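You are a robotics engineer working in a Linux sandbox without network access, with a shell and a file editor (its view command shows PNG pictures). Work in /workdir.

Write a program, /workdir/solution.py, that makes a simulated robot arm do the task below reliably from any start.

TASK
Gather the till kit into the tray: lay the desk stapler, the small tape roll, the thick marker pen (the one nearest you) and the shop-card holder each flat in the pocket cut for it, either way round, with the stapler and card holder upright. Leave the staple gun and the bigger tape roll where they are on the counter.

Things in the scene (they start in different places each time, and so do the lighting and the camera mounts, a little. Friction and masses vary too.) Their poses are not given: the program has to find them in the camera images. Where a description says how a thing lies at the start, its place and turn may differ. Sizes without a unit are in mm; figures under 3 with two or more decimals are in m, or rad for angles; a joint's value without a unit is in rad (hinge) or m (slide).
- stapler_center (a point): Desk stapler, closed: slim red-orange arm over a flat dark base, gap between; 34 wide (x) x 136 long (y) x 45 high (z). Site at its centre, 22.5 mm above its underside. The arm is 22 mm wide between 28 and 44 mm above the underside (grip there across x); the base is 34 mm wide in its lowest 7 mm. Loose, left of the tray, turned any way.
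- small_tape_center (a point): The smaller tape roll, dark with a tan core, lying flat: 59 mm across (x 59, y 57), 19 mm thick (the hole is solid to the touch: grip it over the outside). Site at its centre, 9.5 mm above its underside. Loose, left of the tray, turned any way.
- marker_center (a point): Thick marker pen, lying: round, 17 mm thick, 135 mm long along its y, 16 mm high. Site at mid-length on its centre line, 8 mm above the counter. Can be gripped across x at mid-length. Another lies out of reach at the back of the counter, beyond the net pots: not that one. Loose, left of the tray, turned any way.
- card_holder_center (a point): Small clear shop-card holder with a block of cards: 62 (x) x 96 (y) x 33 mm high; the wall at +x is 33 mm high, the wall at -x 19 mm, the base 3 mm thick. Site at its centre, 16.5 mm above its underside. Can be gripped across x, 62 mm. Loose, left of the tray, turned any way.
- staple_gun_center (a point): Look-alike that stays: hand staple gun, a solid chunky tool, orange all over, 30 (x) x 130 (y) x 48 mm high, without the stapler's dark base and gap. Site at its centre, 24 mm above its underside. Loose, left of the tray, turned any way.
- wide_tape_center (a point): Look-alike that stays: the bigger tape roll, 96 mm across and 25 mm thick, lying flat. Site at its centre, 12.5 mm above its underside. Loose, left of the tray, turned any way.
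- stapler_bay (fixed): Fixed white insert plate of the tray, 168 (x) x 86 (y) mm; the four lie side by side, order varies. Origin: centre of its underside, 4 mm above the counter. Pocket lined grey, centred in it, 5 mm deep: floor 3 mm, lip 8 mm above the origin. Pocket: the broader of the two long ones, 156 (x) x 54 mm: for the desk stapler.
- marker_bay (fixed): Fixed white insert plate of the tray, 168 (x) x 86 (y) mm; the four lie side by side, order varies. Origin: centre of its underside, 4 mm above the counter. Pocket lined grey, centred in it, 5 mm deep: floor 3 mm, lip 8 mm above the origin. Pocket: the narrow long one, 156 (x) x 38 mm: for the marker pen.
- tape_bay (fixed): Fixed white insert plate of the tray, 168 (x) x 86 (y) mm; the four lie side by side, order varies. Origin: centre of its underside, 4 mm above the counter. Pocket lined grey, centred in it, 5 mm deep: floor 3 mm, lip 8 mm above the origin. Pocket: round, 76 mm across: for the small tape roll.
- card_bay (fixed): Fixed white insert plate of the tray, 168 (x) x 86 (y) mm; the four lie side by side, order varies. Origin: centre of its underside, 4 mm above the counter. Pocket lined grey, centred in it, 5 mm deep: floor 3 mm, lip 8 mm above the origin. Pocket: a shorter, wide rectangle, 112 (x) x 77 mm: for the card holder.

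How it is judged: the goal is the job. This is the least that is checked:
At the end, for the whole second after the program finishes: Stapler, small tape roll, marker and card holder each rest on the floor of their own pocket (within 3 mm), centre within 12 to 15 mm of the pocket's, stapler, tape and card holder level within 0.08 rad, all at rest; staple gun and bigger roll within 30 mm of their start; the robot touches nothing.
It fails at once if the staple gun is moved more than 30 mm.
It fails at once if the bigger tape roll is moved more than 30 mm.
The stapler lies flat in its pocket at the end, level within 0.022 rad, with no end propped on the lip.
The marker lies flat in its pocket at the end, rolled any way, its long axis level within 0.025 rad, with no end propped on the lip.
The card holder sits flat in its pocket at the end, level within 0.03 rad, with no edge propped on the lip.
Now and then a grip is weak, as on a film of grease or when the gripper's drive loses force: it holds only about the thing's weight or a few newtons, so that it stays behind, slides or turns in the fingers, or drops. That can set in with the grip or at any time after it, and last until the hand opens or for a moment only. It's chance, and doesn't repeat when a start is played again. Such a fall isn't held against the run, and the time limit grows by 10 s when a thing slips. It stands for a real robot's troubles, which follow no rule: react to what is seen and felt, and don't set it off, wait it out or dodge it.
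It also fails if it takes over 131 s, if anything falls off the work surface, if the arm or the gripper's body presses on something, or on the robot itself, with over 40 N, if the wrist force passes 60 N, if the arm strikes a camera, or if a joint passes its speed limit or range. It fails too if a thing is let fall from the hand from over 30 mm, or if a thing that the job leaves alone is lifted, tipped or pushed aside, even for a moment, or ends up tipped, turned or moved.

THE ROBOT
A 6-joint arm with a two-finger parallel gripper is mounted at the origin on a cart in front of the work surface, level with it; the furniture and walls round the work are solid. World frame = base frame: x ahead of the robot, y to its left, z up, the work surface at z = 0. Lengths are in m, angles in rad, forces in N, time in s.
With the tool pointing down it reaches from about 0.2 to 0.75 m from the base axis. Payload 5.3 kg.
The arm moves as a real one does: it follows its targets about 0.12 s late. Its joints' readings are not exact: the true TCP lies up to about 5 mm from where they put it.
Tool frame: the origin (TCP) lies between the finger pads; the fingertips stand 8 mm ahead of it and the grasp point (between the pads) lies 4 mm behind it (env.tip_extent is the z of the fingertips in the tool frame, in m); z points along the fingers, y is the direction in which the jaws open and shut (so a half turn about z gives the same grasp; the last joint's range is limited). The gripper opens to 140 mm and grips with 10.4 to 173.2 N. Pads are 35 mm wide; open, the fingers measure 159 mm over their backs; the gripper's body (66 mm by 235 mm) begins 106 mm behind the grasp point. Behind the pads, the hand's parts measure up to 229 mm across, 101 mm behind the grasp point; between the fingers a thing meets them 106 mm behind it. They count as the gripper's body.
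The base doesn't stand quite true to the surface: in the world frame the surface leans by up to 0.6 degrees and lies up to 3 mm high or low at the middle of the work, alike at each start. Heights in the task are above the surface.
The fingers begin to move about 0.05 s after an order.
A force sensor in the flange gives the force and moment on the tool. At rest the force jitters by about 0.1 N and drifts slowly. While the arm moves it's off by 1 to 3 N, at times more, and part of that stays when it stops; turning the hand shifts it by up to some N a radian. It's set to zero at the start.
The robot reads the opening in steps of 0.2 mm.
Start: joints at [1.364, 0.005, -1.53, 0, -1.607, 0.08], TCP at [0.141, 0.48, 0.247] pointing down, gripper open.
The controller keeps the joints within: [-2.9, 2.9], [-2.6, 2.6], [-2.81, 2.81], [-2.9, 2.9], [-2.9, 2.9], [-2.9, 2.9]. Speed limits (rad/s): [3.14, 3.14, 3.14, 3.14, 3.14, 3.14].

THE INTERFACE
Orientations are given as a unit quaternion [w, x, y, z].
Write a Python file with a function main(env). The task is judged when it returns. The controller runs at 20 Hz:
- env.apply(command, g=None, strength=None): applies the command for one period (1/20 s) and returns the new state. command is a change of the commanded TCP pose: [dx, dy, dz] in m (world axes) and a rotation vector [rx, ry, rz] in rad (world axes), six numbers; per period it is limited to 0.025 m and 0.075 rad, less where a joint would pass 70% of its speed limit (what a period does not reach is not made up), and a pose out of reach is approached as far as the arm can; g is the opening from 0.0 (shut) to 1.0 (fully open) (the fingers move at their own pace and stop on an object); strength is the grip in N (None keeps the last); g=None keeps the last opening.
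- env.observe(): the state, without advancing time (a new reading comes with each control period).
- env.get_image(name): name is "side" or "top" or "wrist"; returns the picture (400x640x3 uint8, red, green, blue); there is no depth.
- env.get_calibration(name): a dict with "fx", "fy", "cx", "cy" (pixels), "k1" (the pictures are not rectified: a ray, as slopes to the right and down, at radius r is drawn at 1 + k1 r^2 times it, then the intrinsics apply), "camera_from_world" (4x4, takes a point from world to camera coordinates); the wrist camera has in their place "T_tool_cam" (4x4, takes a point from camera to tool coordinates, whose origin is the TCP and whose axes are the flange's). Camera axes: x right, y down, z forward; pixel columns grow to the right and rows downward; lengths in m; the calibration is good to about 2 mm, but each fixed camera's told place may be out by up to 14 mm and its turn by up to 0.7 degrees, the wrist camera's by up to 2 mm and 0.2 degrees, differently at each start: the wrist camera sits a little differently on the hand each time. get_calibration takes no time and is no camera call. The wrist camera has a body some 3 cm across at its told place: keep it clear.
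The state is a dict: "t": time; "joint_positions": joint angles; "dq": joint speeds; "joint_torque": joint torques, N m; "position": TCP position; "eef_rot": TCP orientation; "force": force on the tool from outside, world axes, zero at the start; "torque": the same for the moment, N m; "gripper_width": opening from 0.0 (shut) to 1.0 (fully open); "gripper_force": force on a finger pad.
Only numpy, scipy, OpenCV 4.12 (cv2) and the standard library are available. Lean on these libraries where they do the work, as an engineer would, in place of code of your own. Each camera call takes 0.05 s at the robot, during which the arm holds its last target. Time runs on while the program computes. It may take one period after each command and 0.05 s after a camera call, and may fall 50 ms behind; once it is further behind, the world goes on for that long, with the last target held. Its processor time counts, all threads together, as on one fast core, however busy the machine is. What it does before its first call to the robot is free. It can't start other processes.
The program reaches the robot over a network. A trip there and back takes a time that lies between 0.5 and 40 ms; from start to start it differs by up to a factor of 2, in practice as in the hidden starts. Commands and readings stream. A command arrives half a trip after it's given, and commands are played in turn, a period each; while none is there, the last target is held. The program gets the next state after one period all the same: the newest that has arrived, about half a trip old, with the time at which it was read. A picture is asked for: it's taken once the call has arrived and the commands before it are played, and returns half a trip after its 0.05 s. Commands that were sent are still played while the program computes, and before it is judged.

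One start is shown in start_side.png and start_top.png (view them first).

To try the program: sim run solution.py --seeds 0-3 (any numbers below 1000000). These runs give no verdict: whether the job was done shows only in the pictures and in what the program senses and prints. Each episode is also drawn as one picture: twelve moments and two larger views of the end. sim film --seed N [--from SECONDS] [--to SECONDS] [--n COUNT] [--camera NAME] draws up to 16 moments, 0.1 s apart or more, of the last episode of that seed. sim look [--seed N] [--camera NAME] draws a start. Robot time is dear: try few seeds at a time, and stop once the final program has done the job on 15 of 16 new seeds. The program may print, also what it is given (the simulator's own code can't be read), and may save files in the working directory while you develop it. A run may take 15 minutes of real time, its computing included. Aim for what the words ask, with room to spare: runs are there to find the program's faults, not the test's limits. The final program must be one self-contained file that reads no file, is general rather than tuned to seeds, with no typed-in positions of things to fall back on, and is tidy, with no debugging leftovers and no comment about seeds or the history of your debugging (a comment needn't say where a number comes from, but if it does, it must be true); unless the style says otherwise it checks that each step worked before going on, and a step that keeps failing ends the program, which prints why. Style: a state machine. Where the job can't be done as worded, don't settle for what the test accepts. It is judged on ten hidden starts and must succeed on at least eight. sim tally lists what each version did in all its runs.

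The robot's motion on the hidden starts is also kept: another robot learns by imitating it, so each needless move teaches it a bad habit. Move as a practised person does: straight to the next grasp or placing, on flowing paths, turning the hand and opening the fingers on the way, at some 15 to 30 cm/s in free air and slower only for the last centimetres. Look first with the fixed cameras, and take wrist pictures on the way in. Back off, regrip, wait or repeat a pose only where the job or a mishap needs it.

View /workdir/start_side.png

View /workdir/start_top.png

```bash
cd /workdir; ls -la; sim --help; sim run --help; sim look --help; sim film --help; nproc; python3 -c "import cv2,scipy,numpy;print(cv2.__version__,scipy.__version__,numpy.__version__)"
```

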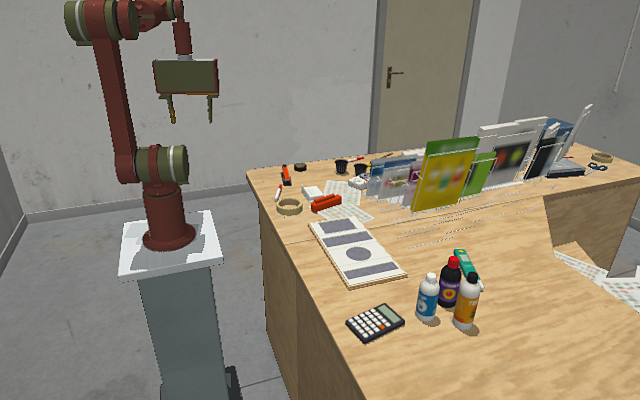

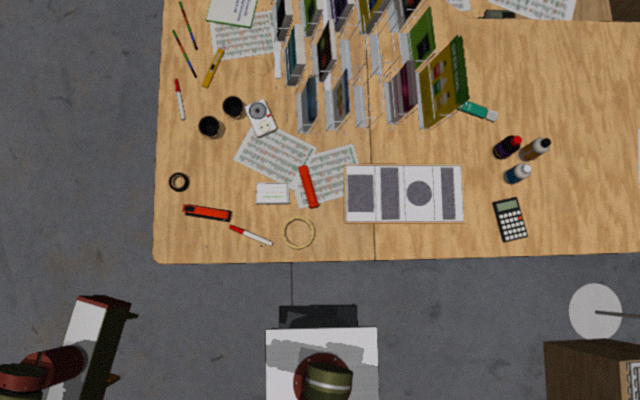

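```text
total 788
drwxr-xr-x  3 agent agent   4096 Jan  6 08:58 .
drwxr-xr-x 23 root  root    4096 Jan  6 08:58 ..
drwxr-xr-x  2 agent agent   4096 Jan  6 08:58 pics
-rw-r--r--  1 agent agent 344396 Jan  1  1970 start_side.png
-rw-r--r--  1 agent agent 445587 Jan  1  1970 start_top.png
usage: sim [-h] {run,look,film,tally} ...

positional arguments:
  {run,look,film,tally}

options:
  -h, --help            show this help message and exit
usage: sim run [-h] [--seeds SEEDS] [--film] program

positional arguments:
  program

options:
  -h, --help     show this help message and exit
  --seeds SEEDS
  --film
usage: sim look [-h] [--seed SEED] [--camera CAMERA]

options:
  -h, --help       show this help message and exit
  --seed SEED
  --camera CAMERA
usage: sim film [-h] [--seed SEED] [--from START] [--to STOP] [--n N]
                [--camera CAMERA]

options:
  -h, --help       show this help message and exit
  --seed SEED
  --from START
  --to STOP
  --n N
  --camera CAMERA
4
4.12.0 1.16.1 2.3.5
```

```bash
cd /workdir; mkdir -p data dev; cat > dev/grab.py <<'E'
import numpy as np, cv2, pickle, time, os
def main(env):
    s=env.observe()
    d={n:(env.get_image(n),env.get_calibration(n)) for n in("top","side","wrist")}
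    k=len([f for f in os.listdir('/workdir/data') if f.startswith('g')])
    import hashlib
    h=hashlib.md5(str(d['top'][1]).encode()).hexdigest()[:6]
    pickle.dump((s,d),open(f'/workdir/data/g_{h}.pkl','wb'))
    print(h,s); 
    for n in d: print(n,d[n][1])
    print([a for a in dir(env) if not a.startswith('_')], env.tip_extent)
E
sim run dev/grab.py --seeds 0-1; ls data pics; sim look --seed 2 --camera top
```

```text
seed 0: ran (1.57 s)
  peaks (forces smoothed over 0.04 s; joint_speed as a share of its limit): {'wrist_N': 0.05, 'joint_speed': 0.0}
  printed:
    52a264 {'t': 0.0, 'joint_positions': array([ 1.36418676e+00,  5.59689483e-03, -1.53022005e+00,  1.68274203e-04,
           -1.60669196e+00,  8.01699893e-02]), 'dq': array([ 4.59461341e-04, -2.62531816e-04, -1.68853072e-03, -4.95242920e-04,
           -3.56450389e-04, -4.57700363e-05]), 'joint_torque': array([ 1.02653150e-01, -2.88263944e+01,  3.42626457e+01, -1.62833027e+00,
           -9.86111186e-02,  2.02240151e-03]), 'position': array([0.14131219, 0.47936154, 0.24604265]), 'eef_rot': array([ 2.39737510e-04,  8.00892871e-01,  5.98807475e-01, -3.99345254e-04]), 'force': array([0., 0., 0.]), 'torque': array([-5.36676866e-05, -7.55121496e-04,  4.56780846e-04]), 'gripper_force': 0.0, 'gripper_width': 0.9997291518175337}
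    top {'fx': 495.46214238357726, 'fy': 495.46214238357726, 'cx': 321.0490384870017, 'cy': 192.59372605944276, 'k1': -0.0881347298009568, 'camera_from_world': array([[-0.00306737, -0.99996715, -0.00750301,  0.02496217],
           [-0.98578841,  0.00428395, -0.16793705,  0.53965502],
           [ 0.16796368,  0.00688126, -0.98576917,  1.35341085],
           [ 0.        ,  0.        ,  0.        ,  1.        ]])}
    side {'fx': 407.1558125341276, 'fy': 407.1558125341276, 'cx': 315.2994131431008, 'cy': 198.82285438575695, 'k1': -0.049240234942098476, 'camera_from_world': array([[ 0.93122442, -0.3634426 , -0.02702879, -0.47759114],
           [-0.18072597, -0.39611214, -0.90024069,  0.13748846],
           [ 0.31647938,  0.84321092, -0.43455281,  1.29033815],
           [ 0.        ,  0.        ,  0.        ,  1.        ]])}
    wrist {'fx': 291.0621905245432, 'fy': 291.0621905245432, 'cx': 316.65792950459957, 'cy': 199.90442884462396, 'k1': -0.013362158670641795, 'T_tool_cam': array([[ 5.16479564e-04, -9.54059020e-01, -2.99618290e-01,
             9.90107529e-02],
           [ 9.99999864e-01,  5.12544616e-04,  9.17223046e-05,
             2.29053429e-02],
           [ 6.60592492e-05, -2.99618297e-01,  9.54059155e-01,
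            -2.00725915e-01],
           [ 0.00000000e+00,  0.00000000e+00,  0.00000000e+00,
             1.00000000e+00]])}
    ['IKError', 'apply', 'get_calibration', 'get_image', 'observe', 'tip_extent'] 0.008
seed 1: ran (1.57 s)
  peaks (forces smoothed over 0.04 s; joint_speed as a share of its limit): {'wrist_N': 0.05, 'joint_speed': 0.0}
  printed:
    d0997a {'t': 0.0, 'joint_positions': array([ 1.36420072e+00,  5.60968960e-03, -1.53023952e+00,  1.54377342e-04,
           -1.60668801e+00,  8.02069175e-02]), 'dq': array([-0.00019838,  0.0002012 , -0.00154823, -0.00013892,  0.00147411,
            0.00078427]), 'joint_torque': array([ 1.03756146e-01, -2.88330642e+01,  3.42651631e+01, -1.62757491e+00,
           -9.29904943e-02,  4.72444107e-03]), 'position': array([0.14130992, 0.47935615, 0.24602738]), 'eef_rot': array([ 2.54318791e-04,  8.00899891e-01,  5.98798076e-01, -4.05374238e-04]), 'force': array([0., 0., 0.]), 'torque': array([0.00875229, 0.00583452, 0.00329796]), 'gripper_force': 0.0, 'gripper_width': 0.9997291518175337}
    top {'fx': 495.46214238357726, 'fy': 495.46214238357726, 'cx': 321.0490384870017, 'cy': 192.59372605944276, 'k1': -0.0881347298009568, 'camera_from_world': array([[-0.01881513, -0.99976324, -0.01092933,  0.02676052],
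           [-0.98914808,  0.02020623, -0.14552588,  0.49712628],
           [ 0.14571226,  0.00807263, -0.98929408,  1.35590072],
           [ 0.        ,  0.        ,  0.        ,  1.        ]])}
    side {'fx': 407.1558125341276, 'fy': 407.1558125341276, 'cx': 315.2994131431008, 'cy': 198.82285438575695, 'k1': -0.049240234942098476, 'camera_from_world': array([[ 0.93507967, -0.35425653, -0.01132741, -0.49217115],
           [-0.17420918, -0.43153302, -0.88511605,  0.11044287],
           [ 0.30866999,  0.82962736, -0.46523249,  1.29757752],
           [ 0.        ,  0.        ,  0.        ,  1.        ]])}
    wrist {'fx': 291.0621905245432, 'fy': 291.0621905245432, 'cx': 316.65792950459957, 'cy': 199.90442884462396, 'k1': -0.013362158670641795, 'T_tool_cam': array([[ 5.16479564e-04, -9.54059020e-01, -2.99618290e-01,
             9.90106375e-02],
           [ 9.99999864e-01,  5.12544616e-04,  9.17223046e-05,
             2.29068541e-02],
           [ 6.60592492e-05, -2.99618297e-01,  9.54059155e-01,
            -2.00726646e-01],
           [ 0.00000000e+00,  0.00000000e+00,  0.00000000e+00,
             1.00000000e+00]])}
    ['IKError', 'apply', 'get_calibration', 'get_image', 'observe', 'tip_extent'] 0.008
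2 run
data:
g_52a264.pkl
g_d0997a.pkl

pics:
picture: /workdir/pics/look_1.png
```

```bash
cd /workdir; cat > dev/grab.py <<'E'
import numpy as np, cv2, pickle, time, os
def main(env):
    s=env.observe()
    d={n:(env.get_image(n),env.get_calibration(n)) for n in("top","side","wrist")}
    import hashlib
    h=hashlib.md5(str(d['top'][1]).encode()).hexdigest()[:6]
    pickle.dump((s,d),open(f'/workdir/data/g_{h}.pkl','wb'))
    print("ID",h)
E
sim run dev/grab.py --seeds 2-15 | grep -E "seed|ID" | paste - - | awk '{gsub(":","",$2); print $2,$NF}' > ids; echo "0 52a264
1 d0997a" >> ids; while read s h; do mv data/g_$h.pkl data/s$s.pkl; done < ids; rm ids; ls data
cat > dev/util.py <<'E'
import numpy as np, cv2, pickle
def proj(c,T,P):
    p=P@T[:3,:3].T+T[:3,3]; u=p[...,:2]/p[...,2:]; r=(u**2).sum(-1,keepdims=True)
    u=u*(1+c['k1']*r); return u*[c['fx'],c['fy']]+[c['cx'],c['cy']]
def ortho(img,c,T,x0,x1,y0,y1,res,z=0):
    xs=np.arange(x1,x0,-res); ys=np.arange(y1,y0,-res)
    X,Y=np.meshgrid(xs,ys,indexing='ij'); uv=proj(c,T,np.stack([X,Y,X*0+z],-1)).astype('f4')
    return cv2.remap(img,uv[...,0],uv[...,1],cv2.INTER_CUBIC)
E
cat > dev/v.py <<'E'
from util import *
for k in range(4):
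  o=[]
  for s in range(4*k,4*k+4):
    st,d=pickle.load(open(f'../data/s{s}.pkl','rb'))
    i,c=d['top']; o.append(ortho(i,c,c['camera_from_world'],.28,.85,-.45,.55,.001125))
  cv2.imwrite(f'../pics/o{k}.png',np.vstack([np.hstack(o[:2]),np.hstack(o[2:])])[...,::-1])
st,d=pickle.load(open(f'../data/s0.pkl','rb'));cv2.imwrite('../pics/w.png',d['wrist'][0][...,::-1])
E
cd dev; python3 v.py
```

View /workdir/pics/o0.png

View /workdir/pics/o1.png

View /workdir/pics/o2.png

View /workdir/pics/w.png

```text
s0.pkl
s1.pkl
s10.pkl
s11.pkl
s12.pkl
s13.pkl
s14.pkl
s15.pkl
s2.pkl
s3.pkl
s4.pkl
s5.pkl
s6.pkl
s7.pkl
s8.pkl
s9.pkl
```

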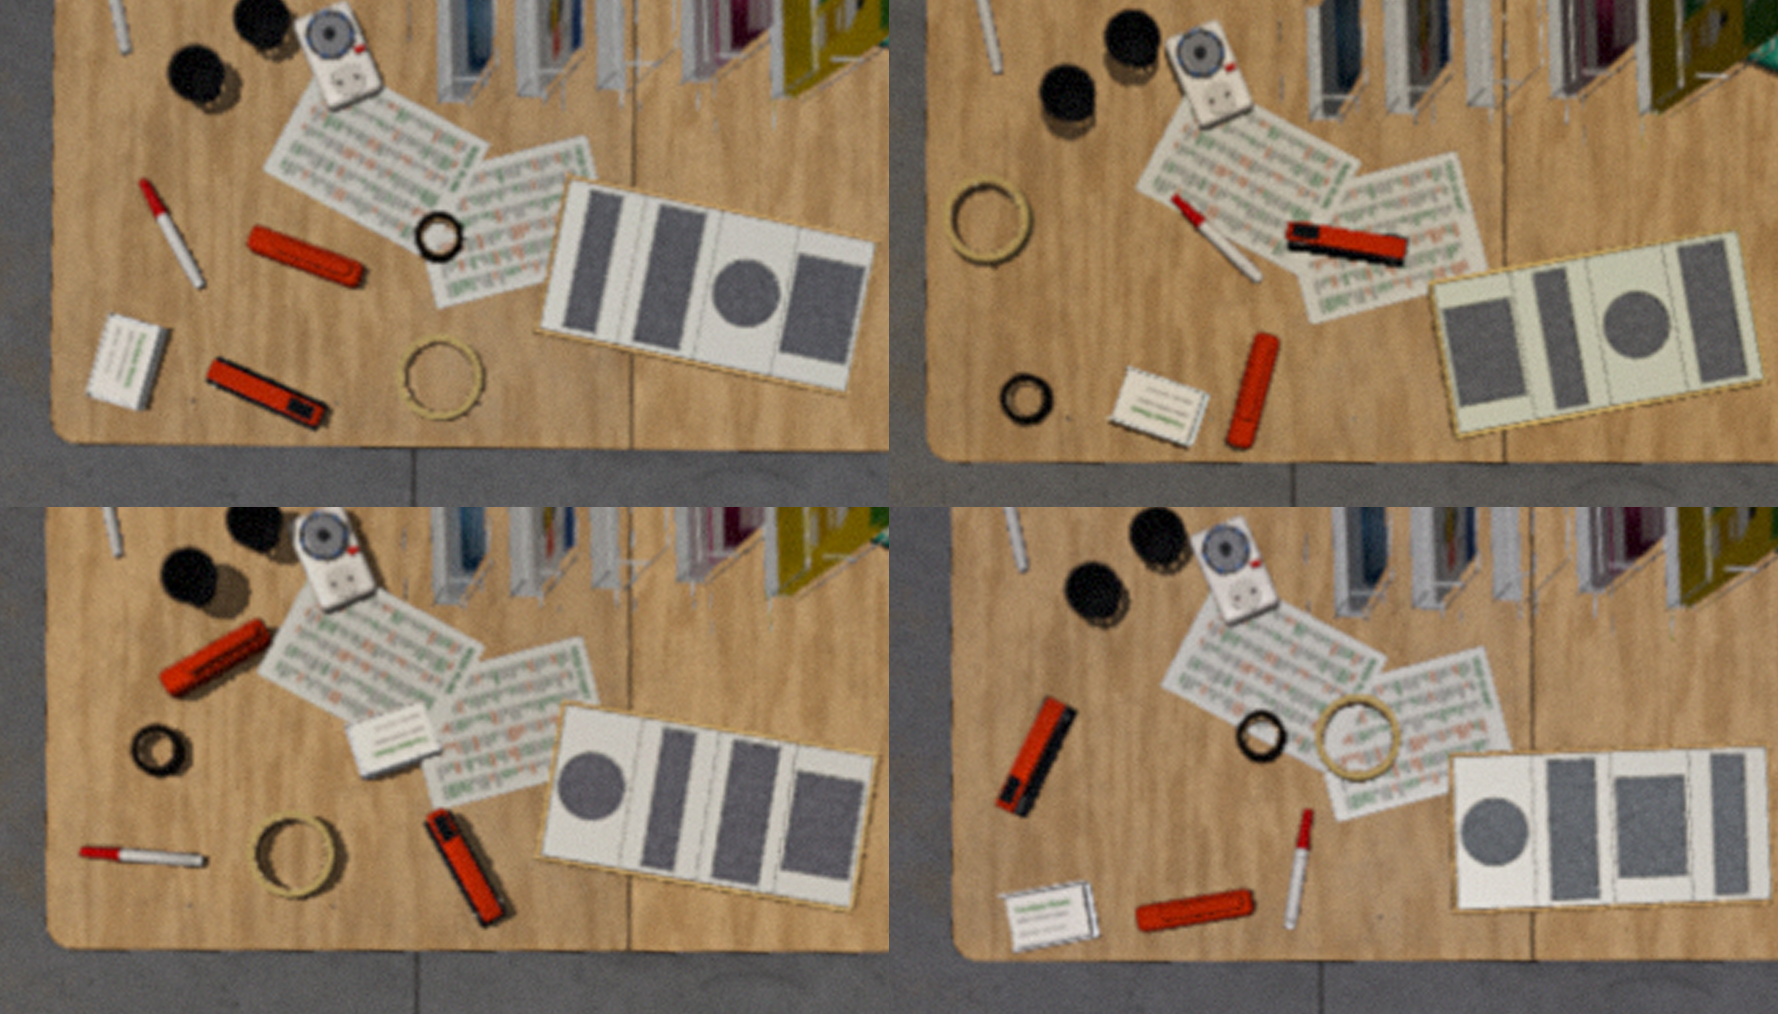

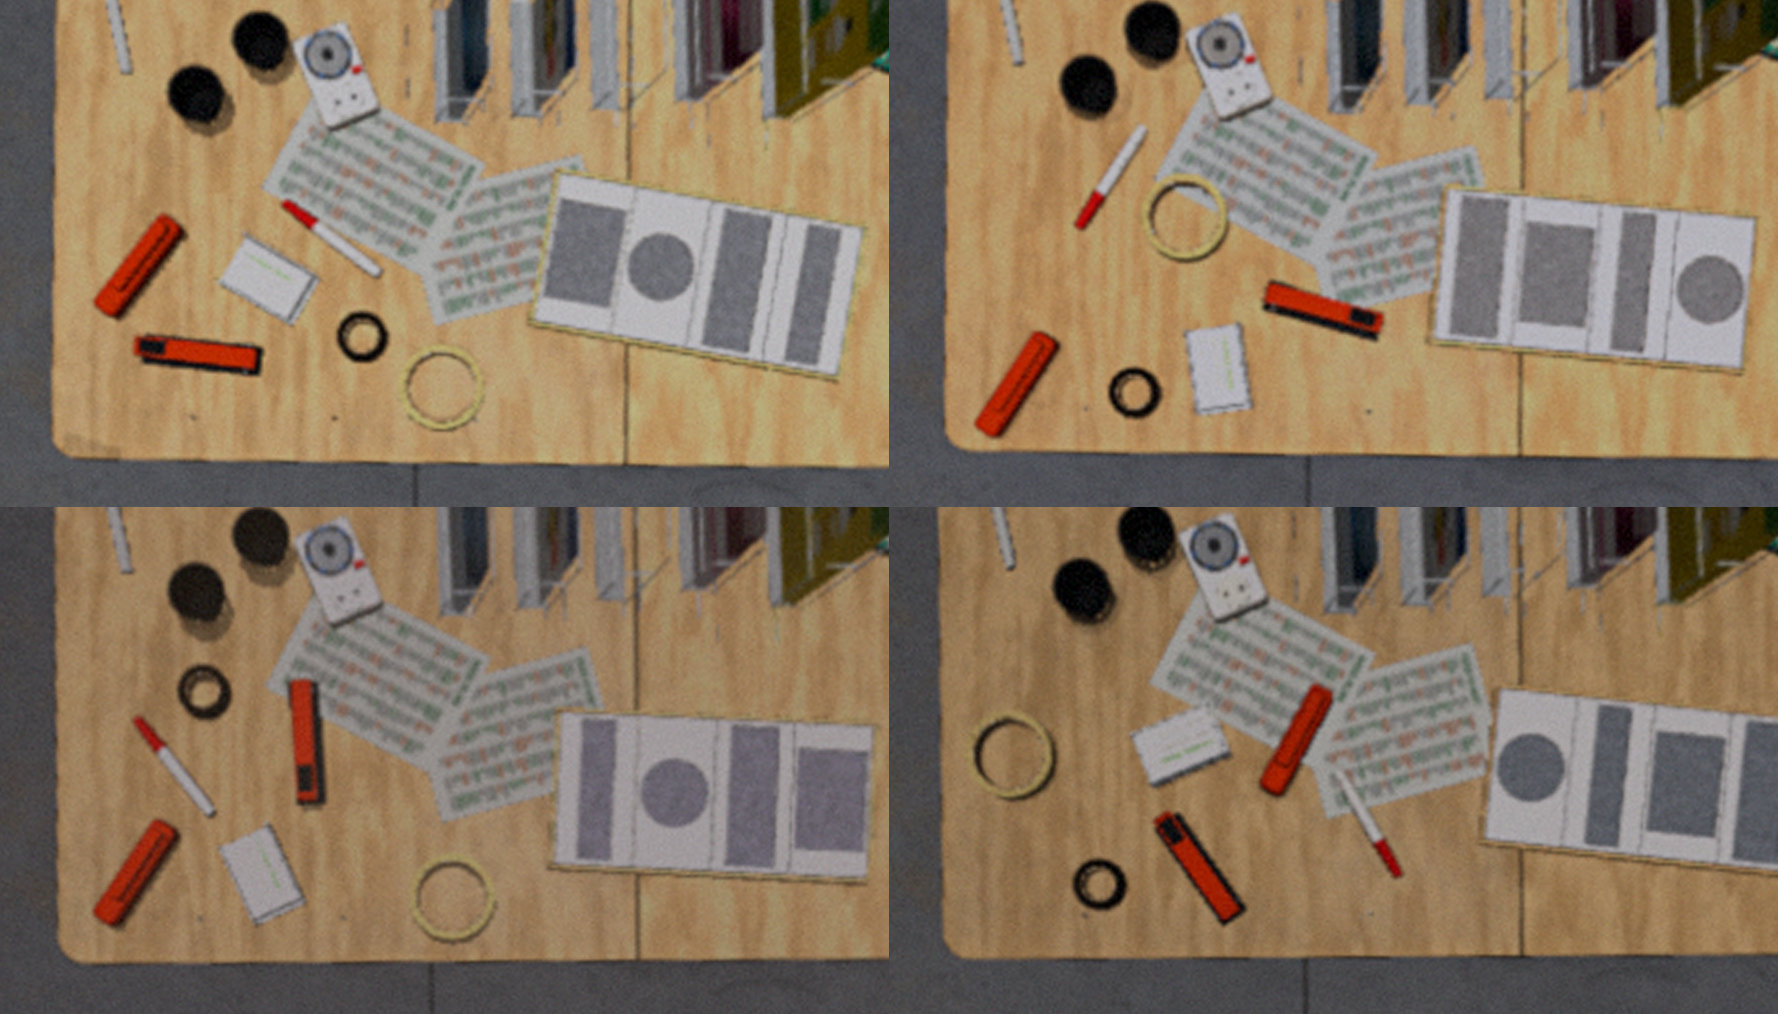

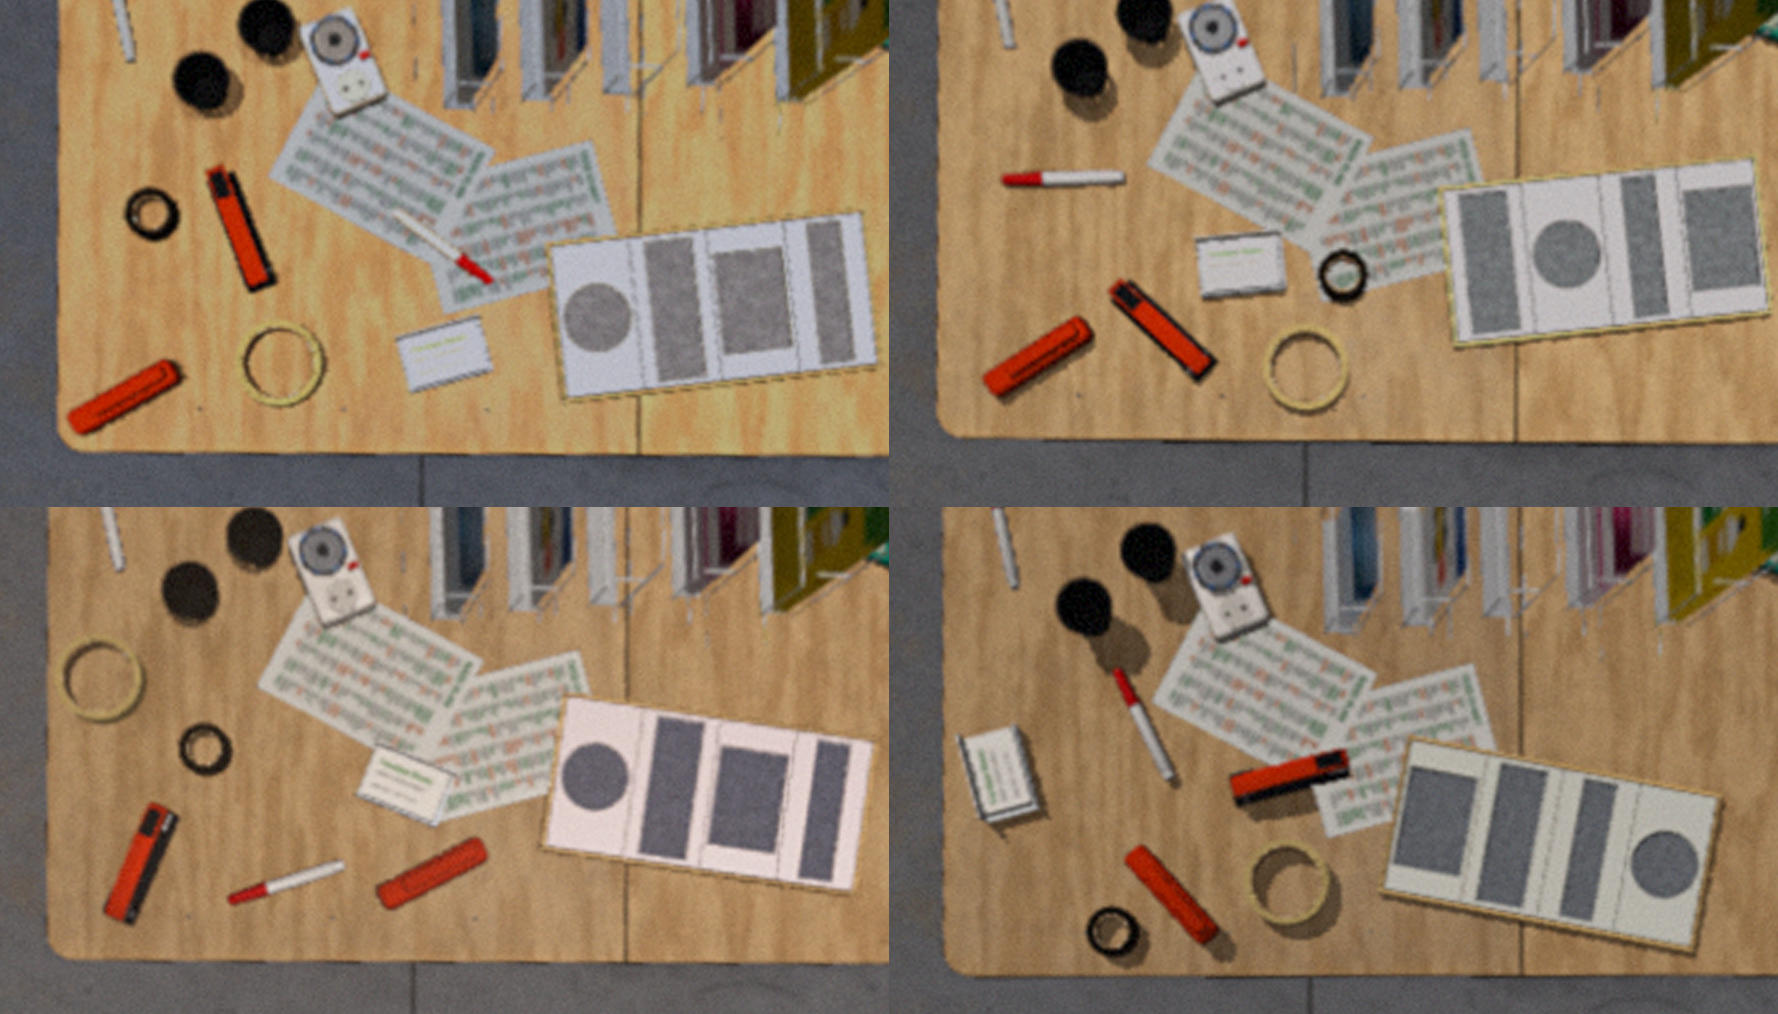

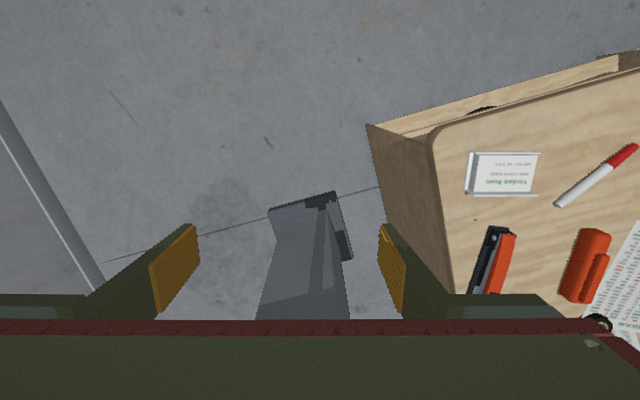

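```bash
cd /workdir; cat > dev/probe.py <<'E'
import numpy as np, cv2, pickle, hashlib
from scipy.spatial.transform import Rotation as R
def main(env):
    s=env.observe(); h=hashlib.md5(str(env.get_calibration('top')).encode()).hexdigest()[:6]
    cmd=np.r_[s['position'],1.284]; log=[]; pics=[]
    def pic(tag):
        a=env.observe(); i=env.get_image('wrist'); b=env.observe(); pics.append((tag,i,a,b)); log.append((cmd.copy(),b))
    def go(p,T,g=None,shots=()):
        nonlocal cmd
        a=cmd.copy(); n=int(T*20)
        for k in range(1,n+1):
            u=k/n; w=u**3*(10-15*u+6*u*u); c=a+(np.array(p)-a)*w; d=c-cmd; cmd=c
            s=env.apply([*d[:3],0,0,d[3]],g); log.append((cmd.copy(),s))
            if k in shots: pic('mov')
    def wait(n,g=None):
        for _ in range(n): log.append((cmd.copy(),env.apply([0]*6,g)))
    def touch():
        nonlocal cmd
        wait(4); f0=env.observe()['force'][2]
        for k in range(100):
            cmd[2]-=.0005; s=env.apply([0,0,-.0005,0,0,0]); log.append((cmd.copy(),s))
            if s['force'][2]-f0>3: break
        print('touch',s['position'].round(4),cmd.round(4),[round(l[1]['force'][2]-f0,1) for l in log[-4:]])
        wait(4); print('  after',env.observe()['position'][2],env.observe()['force'][2]-f0)
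    for p in [(.42,.38,.12,.7),(.56,.33,.12,.3),(.55,.12,.12,0),(.42,.12,.12,-.5)]:
        go(p,2,.6); wait(6); pic('still')
    go((.5,-.25,.12,0),2.5,shots=(15,25,35)); wait(6); pic('still')
    go((.5,-.25,.2,0),1); wait(6); pic('still')
    for p in [(.37,-.2),(.66,-.3),(.70,.1),(.68,.45)]:
        go((*p,.09,0),2.5,0); go((*p,.022,0),1); touch(); go((*p,.1,0),1)
    pickle.dump((log,pics,env.get_calibration('wrist')),open(f'/workdir/data/probe_{h}.pkl','wb')); print(h)
E
sim run dev/probe.py --seeds 2; sim run dev/probe.py --seeds 8
```

```text
seed 2: stopped at 28.83 s: the arm or the gripper's body pressed on something with over 40 N (gripper body/arm wrist3 on leaflet_rack_c10) (28.83 s)
  peaks (forces smoothed over 0.04 s; joint_speed as a share of its limit): {'wrist_N': 41.3, 'joint_speed': 0.31}
  printed:
    touch [ 0.3702 -0.1997  0.0069] [ 0.37   -0.2     0.0045  0.    ] [np.float64(-0.1), np.float64(-0.3), np.float64(1.0), np.float64(13.3)]
      after 0.006844173967630646 25.2198658233829
    touch [ 0.6572 -0.3002  0.0067] [ 6.6e-01 -3.0e-01 -5.0e-04  0.0e+00] [np.float64(1.1), np.float64(1.3), np.float64(1.4), np.float64(6.8)]
      after 0.0066509105264792485 13.979595831224337
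seed 2 drawn, picture: /workdir/pics/film_17_2.png
1 run
seed 8: stopped at 28.82 s: the arm or the gripper's body pressed on something with over 40 N (gripper body/arm wrist3 on leaflet_rack_c10) (28.82 s)
  peaks (forces smoothed over 0.04 s; joint_speed as a share of its limit): {'wrist_N': 41.37, 'joint_speed': 0.31}
  printed:
    touch [ 0.3702 -0.1997  0.0069] [ 0.37   -0.2     0.0045  0.    ] [np.float64(0.8), np.float64(0.6), np.float64(1.5), np.float64(13.7)]
      after 0.006840002498008712 25.612652746192648
    touch [ 0.6572 -0.3001  0.0067] [ 6.6e-01 -3.0e-01 -5.0e-04  0.0e+00] [np.float64(1.2), np.float64(1.1), np.float64(2.8), np.float64(7.1)]
      after 0.006681477379456296 14.349541668834151
seed 8 drawn, picture: /workdir/pics/film_18_8.png
1 run
```

```bash
cd /workdir; sed -i 's/for p in \[(.37,-.2),(.66,-.3),(.70,.1),(.68,.45)\]:/for p in [(.39,.02),(.6,.15),(.62,.46),(.37,.45)]:/' dev/probe.py; sim run dev/probe.py --seeds 2; sed -i 's/for p in \[(.39,.02).*\]:/for p in [(.38,.3),(.55,.45),(.56,.25)]:/' dev/probe.py;  sim run dev/probe.py --seeds 8; ls data
cat > dev/v2.py <<'E'
from util import *
import glob
for k,f in enumerate(sorted(glob.glob('../data/probe*'))):
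    log,pics,c=pickle.load(open(f,'rb'))
    o=[p[1] for p in pics]
    for p in pics: print(p[0],p[2]['t'],p[3]['t'],p[2]['position'],p[3]['position'])
    cv2.imwrite(f'../pics/p{k}.png',np.vstack([np.hstack(o[i:i+3]) for i in (0,3,6)])[...,::-1])
E
cd dev; python3 v2.py
```

View /workdir/pics/p0.png

View /workdir/pics/p1.png

```text
seed 2: stopped at 17.41 s: the force at the wrist passed 60 N (17.41 s)
  peaks (forces smoothed over 0.04 s; joint_speed as a share of its limit): {'wrist_N': 64.25, 'joint_speed': 0.31}
seed 2 drawn, picture: /workdir/pics/film_19_2.png
1 run
seed 8: stopped at 29.52 s: the force at the wrist passed 60 N (29.52 s)
  peaks (forces smoothed over 0.04 s; joint_speed as a share of its limit): {'wrist_N': 66.64, 'joint_speed': 0.31}
  printed:
    touch [0.3801 0.3003 0.0119] [0.38   0.3    0.0095 0.    ] [np.float64(0.4), np.float64(0.4), np.float64(1.1), np.float64(11.1)]
      after 0.011850361316003602 20.90252605223265
    touch [0.5501 0.4502 0.0137] [0.55   0.45   0.0115 0.    ] [np.float64(-0.5), np.float64(-0.0), np.float64(0.1), np.float64(6.0)]
      after 0.01356365274813023 12.884077708765314
seed 8 drawn, picture: /workdir/pics/film_20_8.png
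1 run
s0.pkl
s1.pkl
s10.pkl
s11.pkl
s12.pkl
s13.pkl
s14.pkl
s15.pkl
s2.pkl
s3.pkl
s4.pkl
s5.pkl
s6.pkl
s7.pkl
s8.pkl
s9.pkl
```

```text
The path /workdir/pics/p0.png does not exist. Please provide a valid path.
```

```text
The path /workdir/pics/p1.png does not exist. Please provide a valid path.
```

```bash
cd /workdir; sed -i 's/for p in \[(.38,.3).*\]:/for p in []:/' dev/probe.py; sim run dev/probe.py --seeds 2; sim run dev/probe.py --seeds 8; cd dev; python3 v2.py
```

View /workdir/pics/p0.png

View /workdir/pics/p1.png

```text
seed 2: ran (15.47 s)
  peaks (forces smoothed over 0.04 s; joint_speed as a share of its limit): {'wrist_N': 3.94, 'joint_speed': 0.31}
  printed:
    01a265
seed 2 drawn, picture: /workdir/pics/film_21_2.png
1 run
seed 8: ran (15.46 s)
  peaks (forces smoothed over 0.04 s; joint_speed as a share of its limit): {'wrist_N': 3.94, 'joint_speed': 0.31}
  printed:
    7c0722
seed 8 drawn, picture: /workdir/pics/film_22_8.png
1 run
still 2.2833 2.3833 [0.41991384 0.38036727 0.12050857] [0.41994601 0.38039154 0.12051037]
still 4.6833 4.775 [0.56001124 0.33039063 0.12053207] [0.56000913 0.33038184 0.12053166]
still 7.075 7.175 [0.55011809 0.12044148 0.12045475] [0.55011334 0.12042732 0.12044703]
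still 9.475 9.5667 [0.42052209 0.12044395 0.12045357] [0.42038496 0.12041893 0.12046052]
mov 10.3167 10.4167 [0.4274608  0.08681083 0.1204867 ] [0.43043453 0.07070287 0.12049647]
mov 10.9167 11.0083 [ 0.44665386 -0.02225854  0.12058255] [ 0.45149831 -0.04673657  0.12068713]
mov 11.5083 11.6083 [ 0.47458323 -0.15369791  0.12122264] [ 0.47986812 -0.17581745  0.12128997]
still 12.6583 12.75 [ 0.49982997 -0.25014843  0.12049087] [ 0.49986648 -0.25019899  0.12048967]
still 14.05 14.15 [ 0.49999337 -0.24966339  0.20034544] [ 0.49996806 -0.24965474  0.20032831]
still 2.2833 2.3833 [0.41991132 0.3803694  0.12053674] [0.41992955 0.38039623 0.12051572]
still 4.6833 4.7833 [0.56001382 0.33039478 0.12055119] [0.56000234 0.33039356 0.12055088]
still 7.0833 7.175 [0.55010389 0.1204433  0.12046399] [0.55008495 0.12044373 0.12044595]
still 9.475 9.5667 [0.42050858 0.12045338 0.12046221] [0.42036967 0.12042419 0.12046526]
mov 10.3167 10.4083 [0.42747148 0.08679605 0.12050094] [0.43020698 0.07201897 0.12050766]
mov 10.9083 11.0083 [ 0.44659158 -0.02222477  0.1205847 ] [ 0.45184103 -0.04867903  0.12070827]
mov 11.5083 11.6083 [ 0.47451697 -0.15366662  0.12124548] [ 0.47981906 -0.17575459  0.12130667]
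still 12.6583 12.75 [ 0.49982959 -0.25012653  0.12050853] [ 0.49987516 -0.25018098  0.12050171]
still 14.05 14.1417 [ 0.4999868  -0.24964201  0.20036175] [ 0.49999019 -0.24962596  0.20034538]
```

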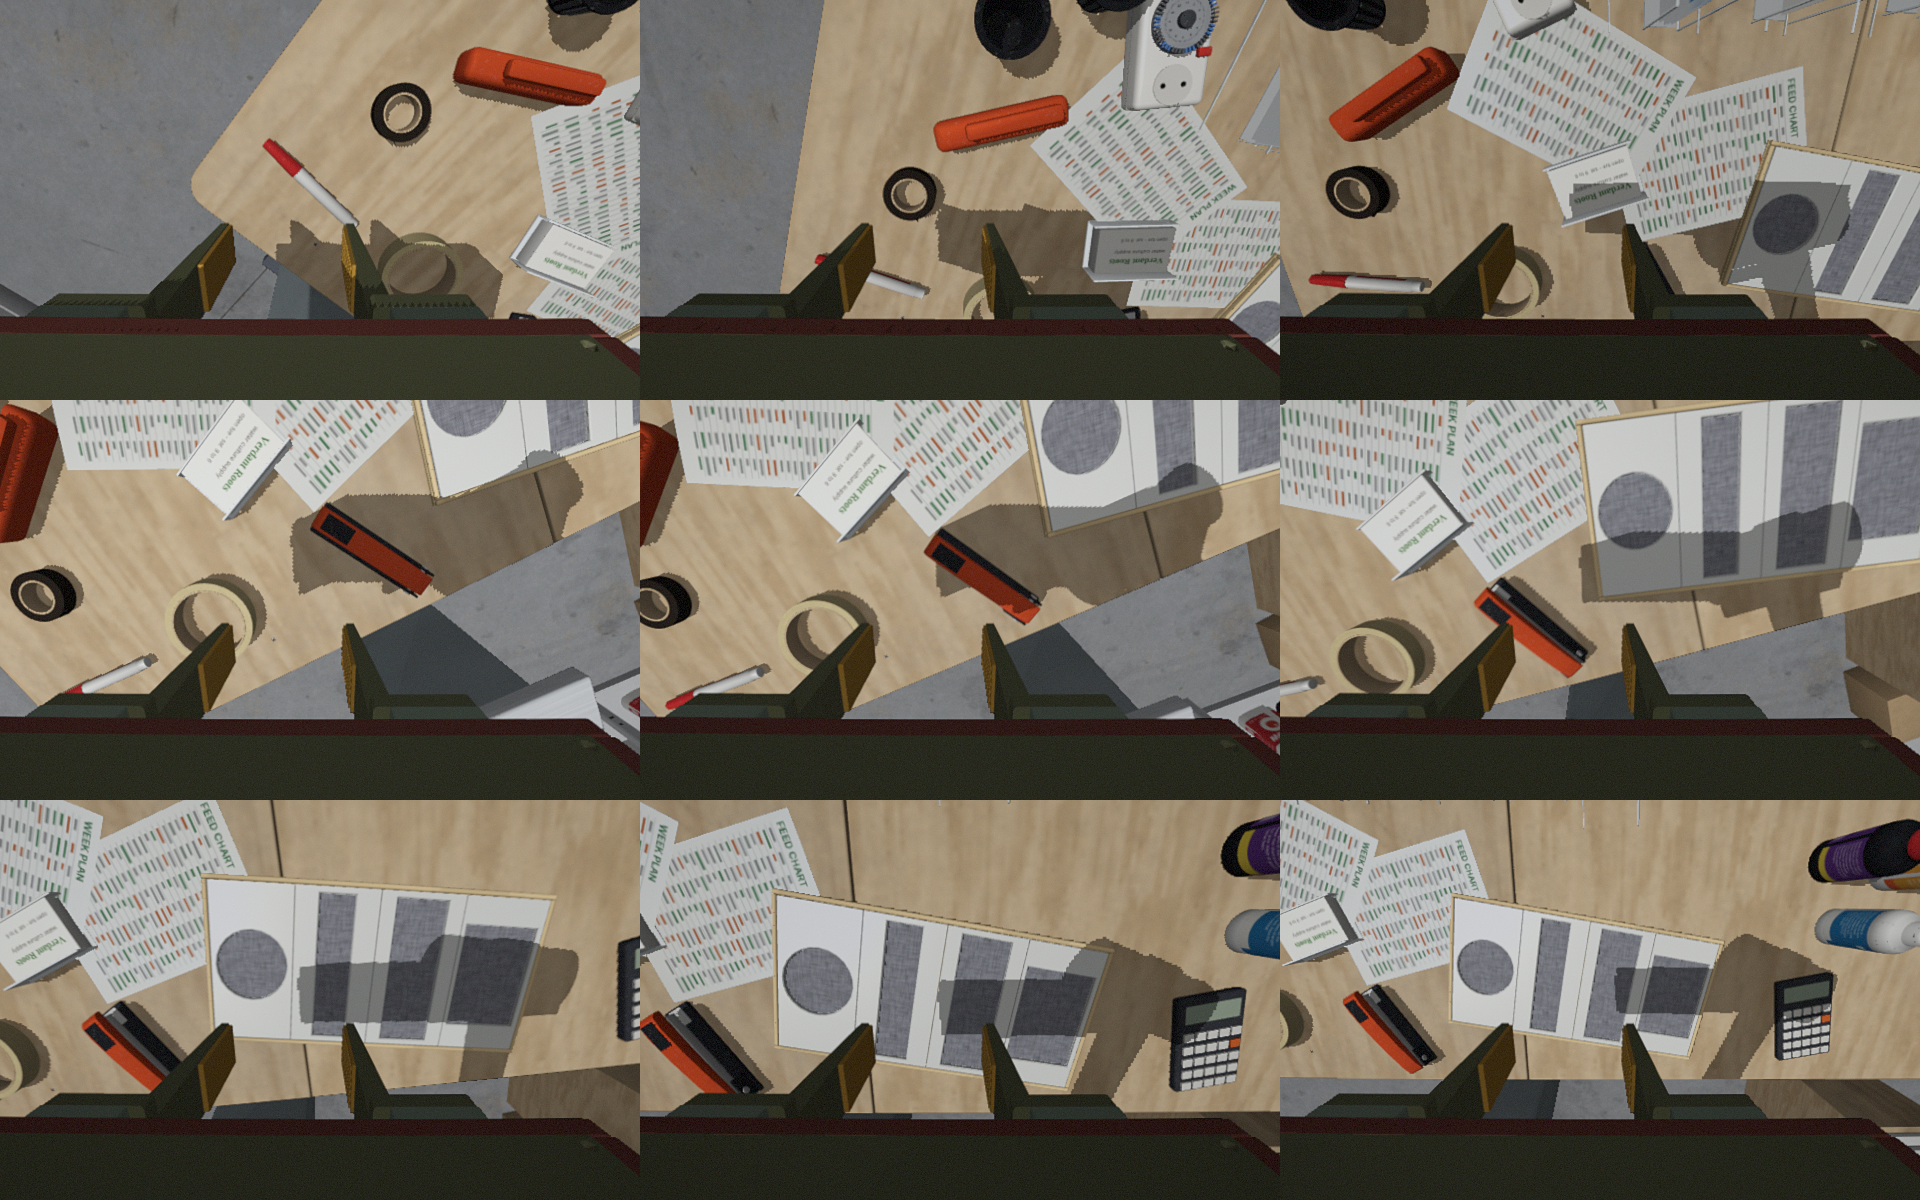

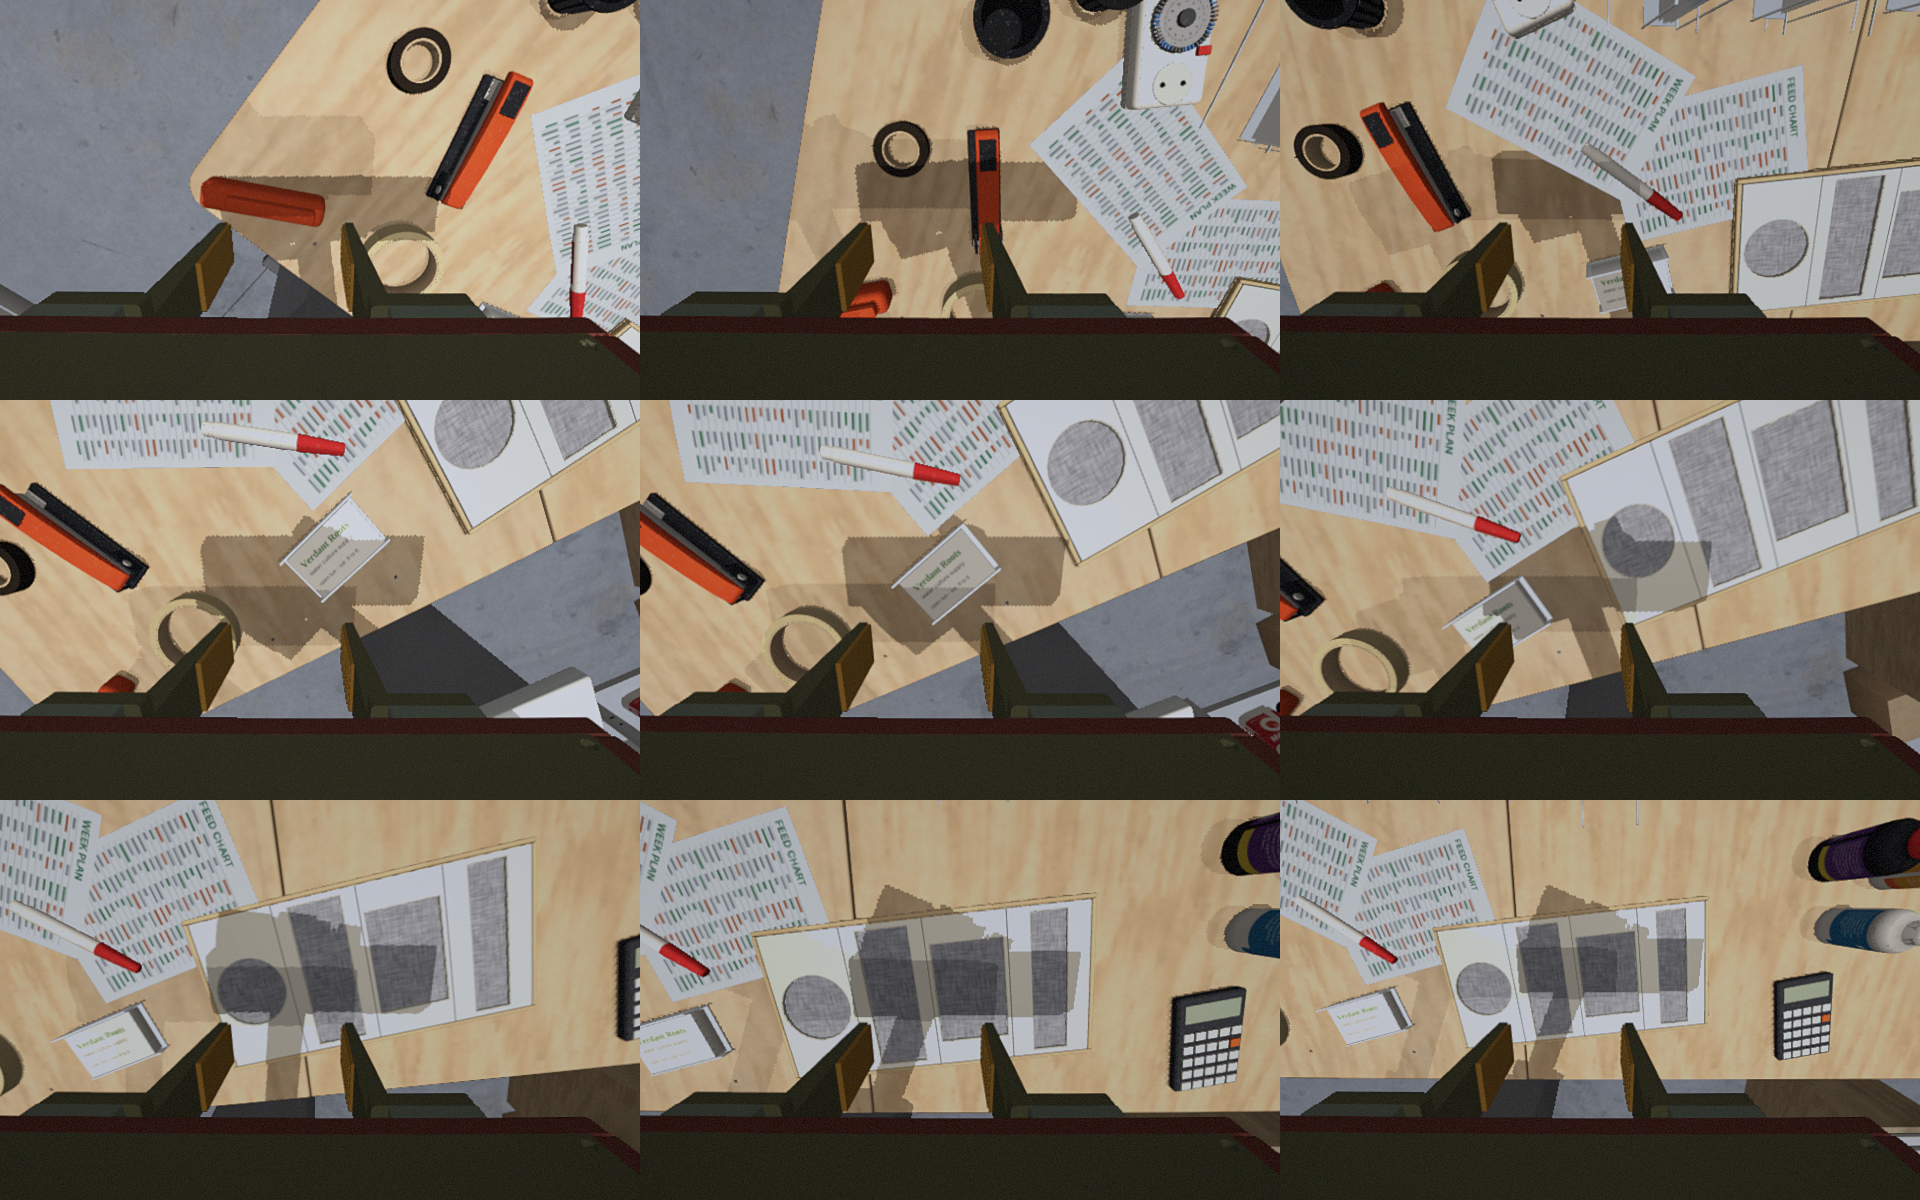

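```bash
cd /workdir/dev; cat > v3.py <<'E'
from util import *
import glob
P=[pickle.load(open(f,'rb'))[1] for f in sorted(glob.glob('../data/probe*'))]
L=[(0,0,565,255),(0,1,490,250),(0,2,315,185),(0,3,235,60),(0,5,135,125),(0,6,45,145),(1,3,335,150),(1,4,305,175),(1,5,220,210),(1,7,65,240),(1,8,85,215),(0,0,400,112),(0,3,372,150),(1,0,480,140),(1,1,345,190),(1,2,135,165),(1,3,272,65),(0,0,310,180),(0,4,340,175),(0,7,180,185)]
o=[cv2.resize(cv2.getRectSubPix(P[a][b][1],(160,160),(x,y)),None,fx=2.4,fy=2.4,interpolation=cv2.INTER_CUBIC) for a,b,x,y in L]
cv2.imwrite('../pics/z.png',np.vstack([np.hstack(o[i:i+5]) for i in range(0,20,5)])[...,::-1])
E
python3 v3.py
```

View /workdir/pics/z.png

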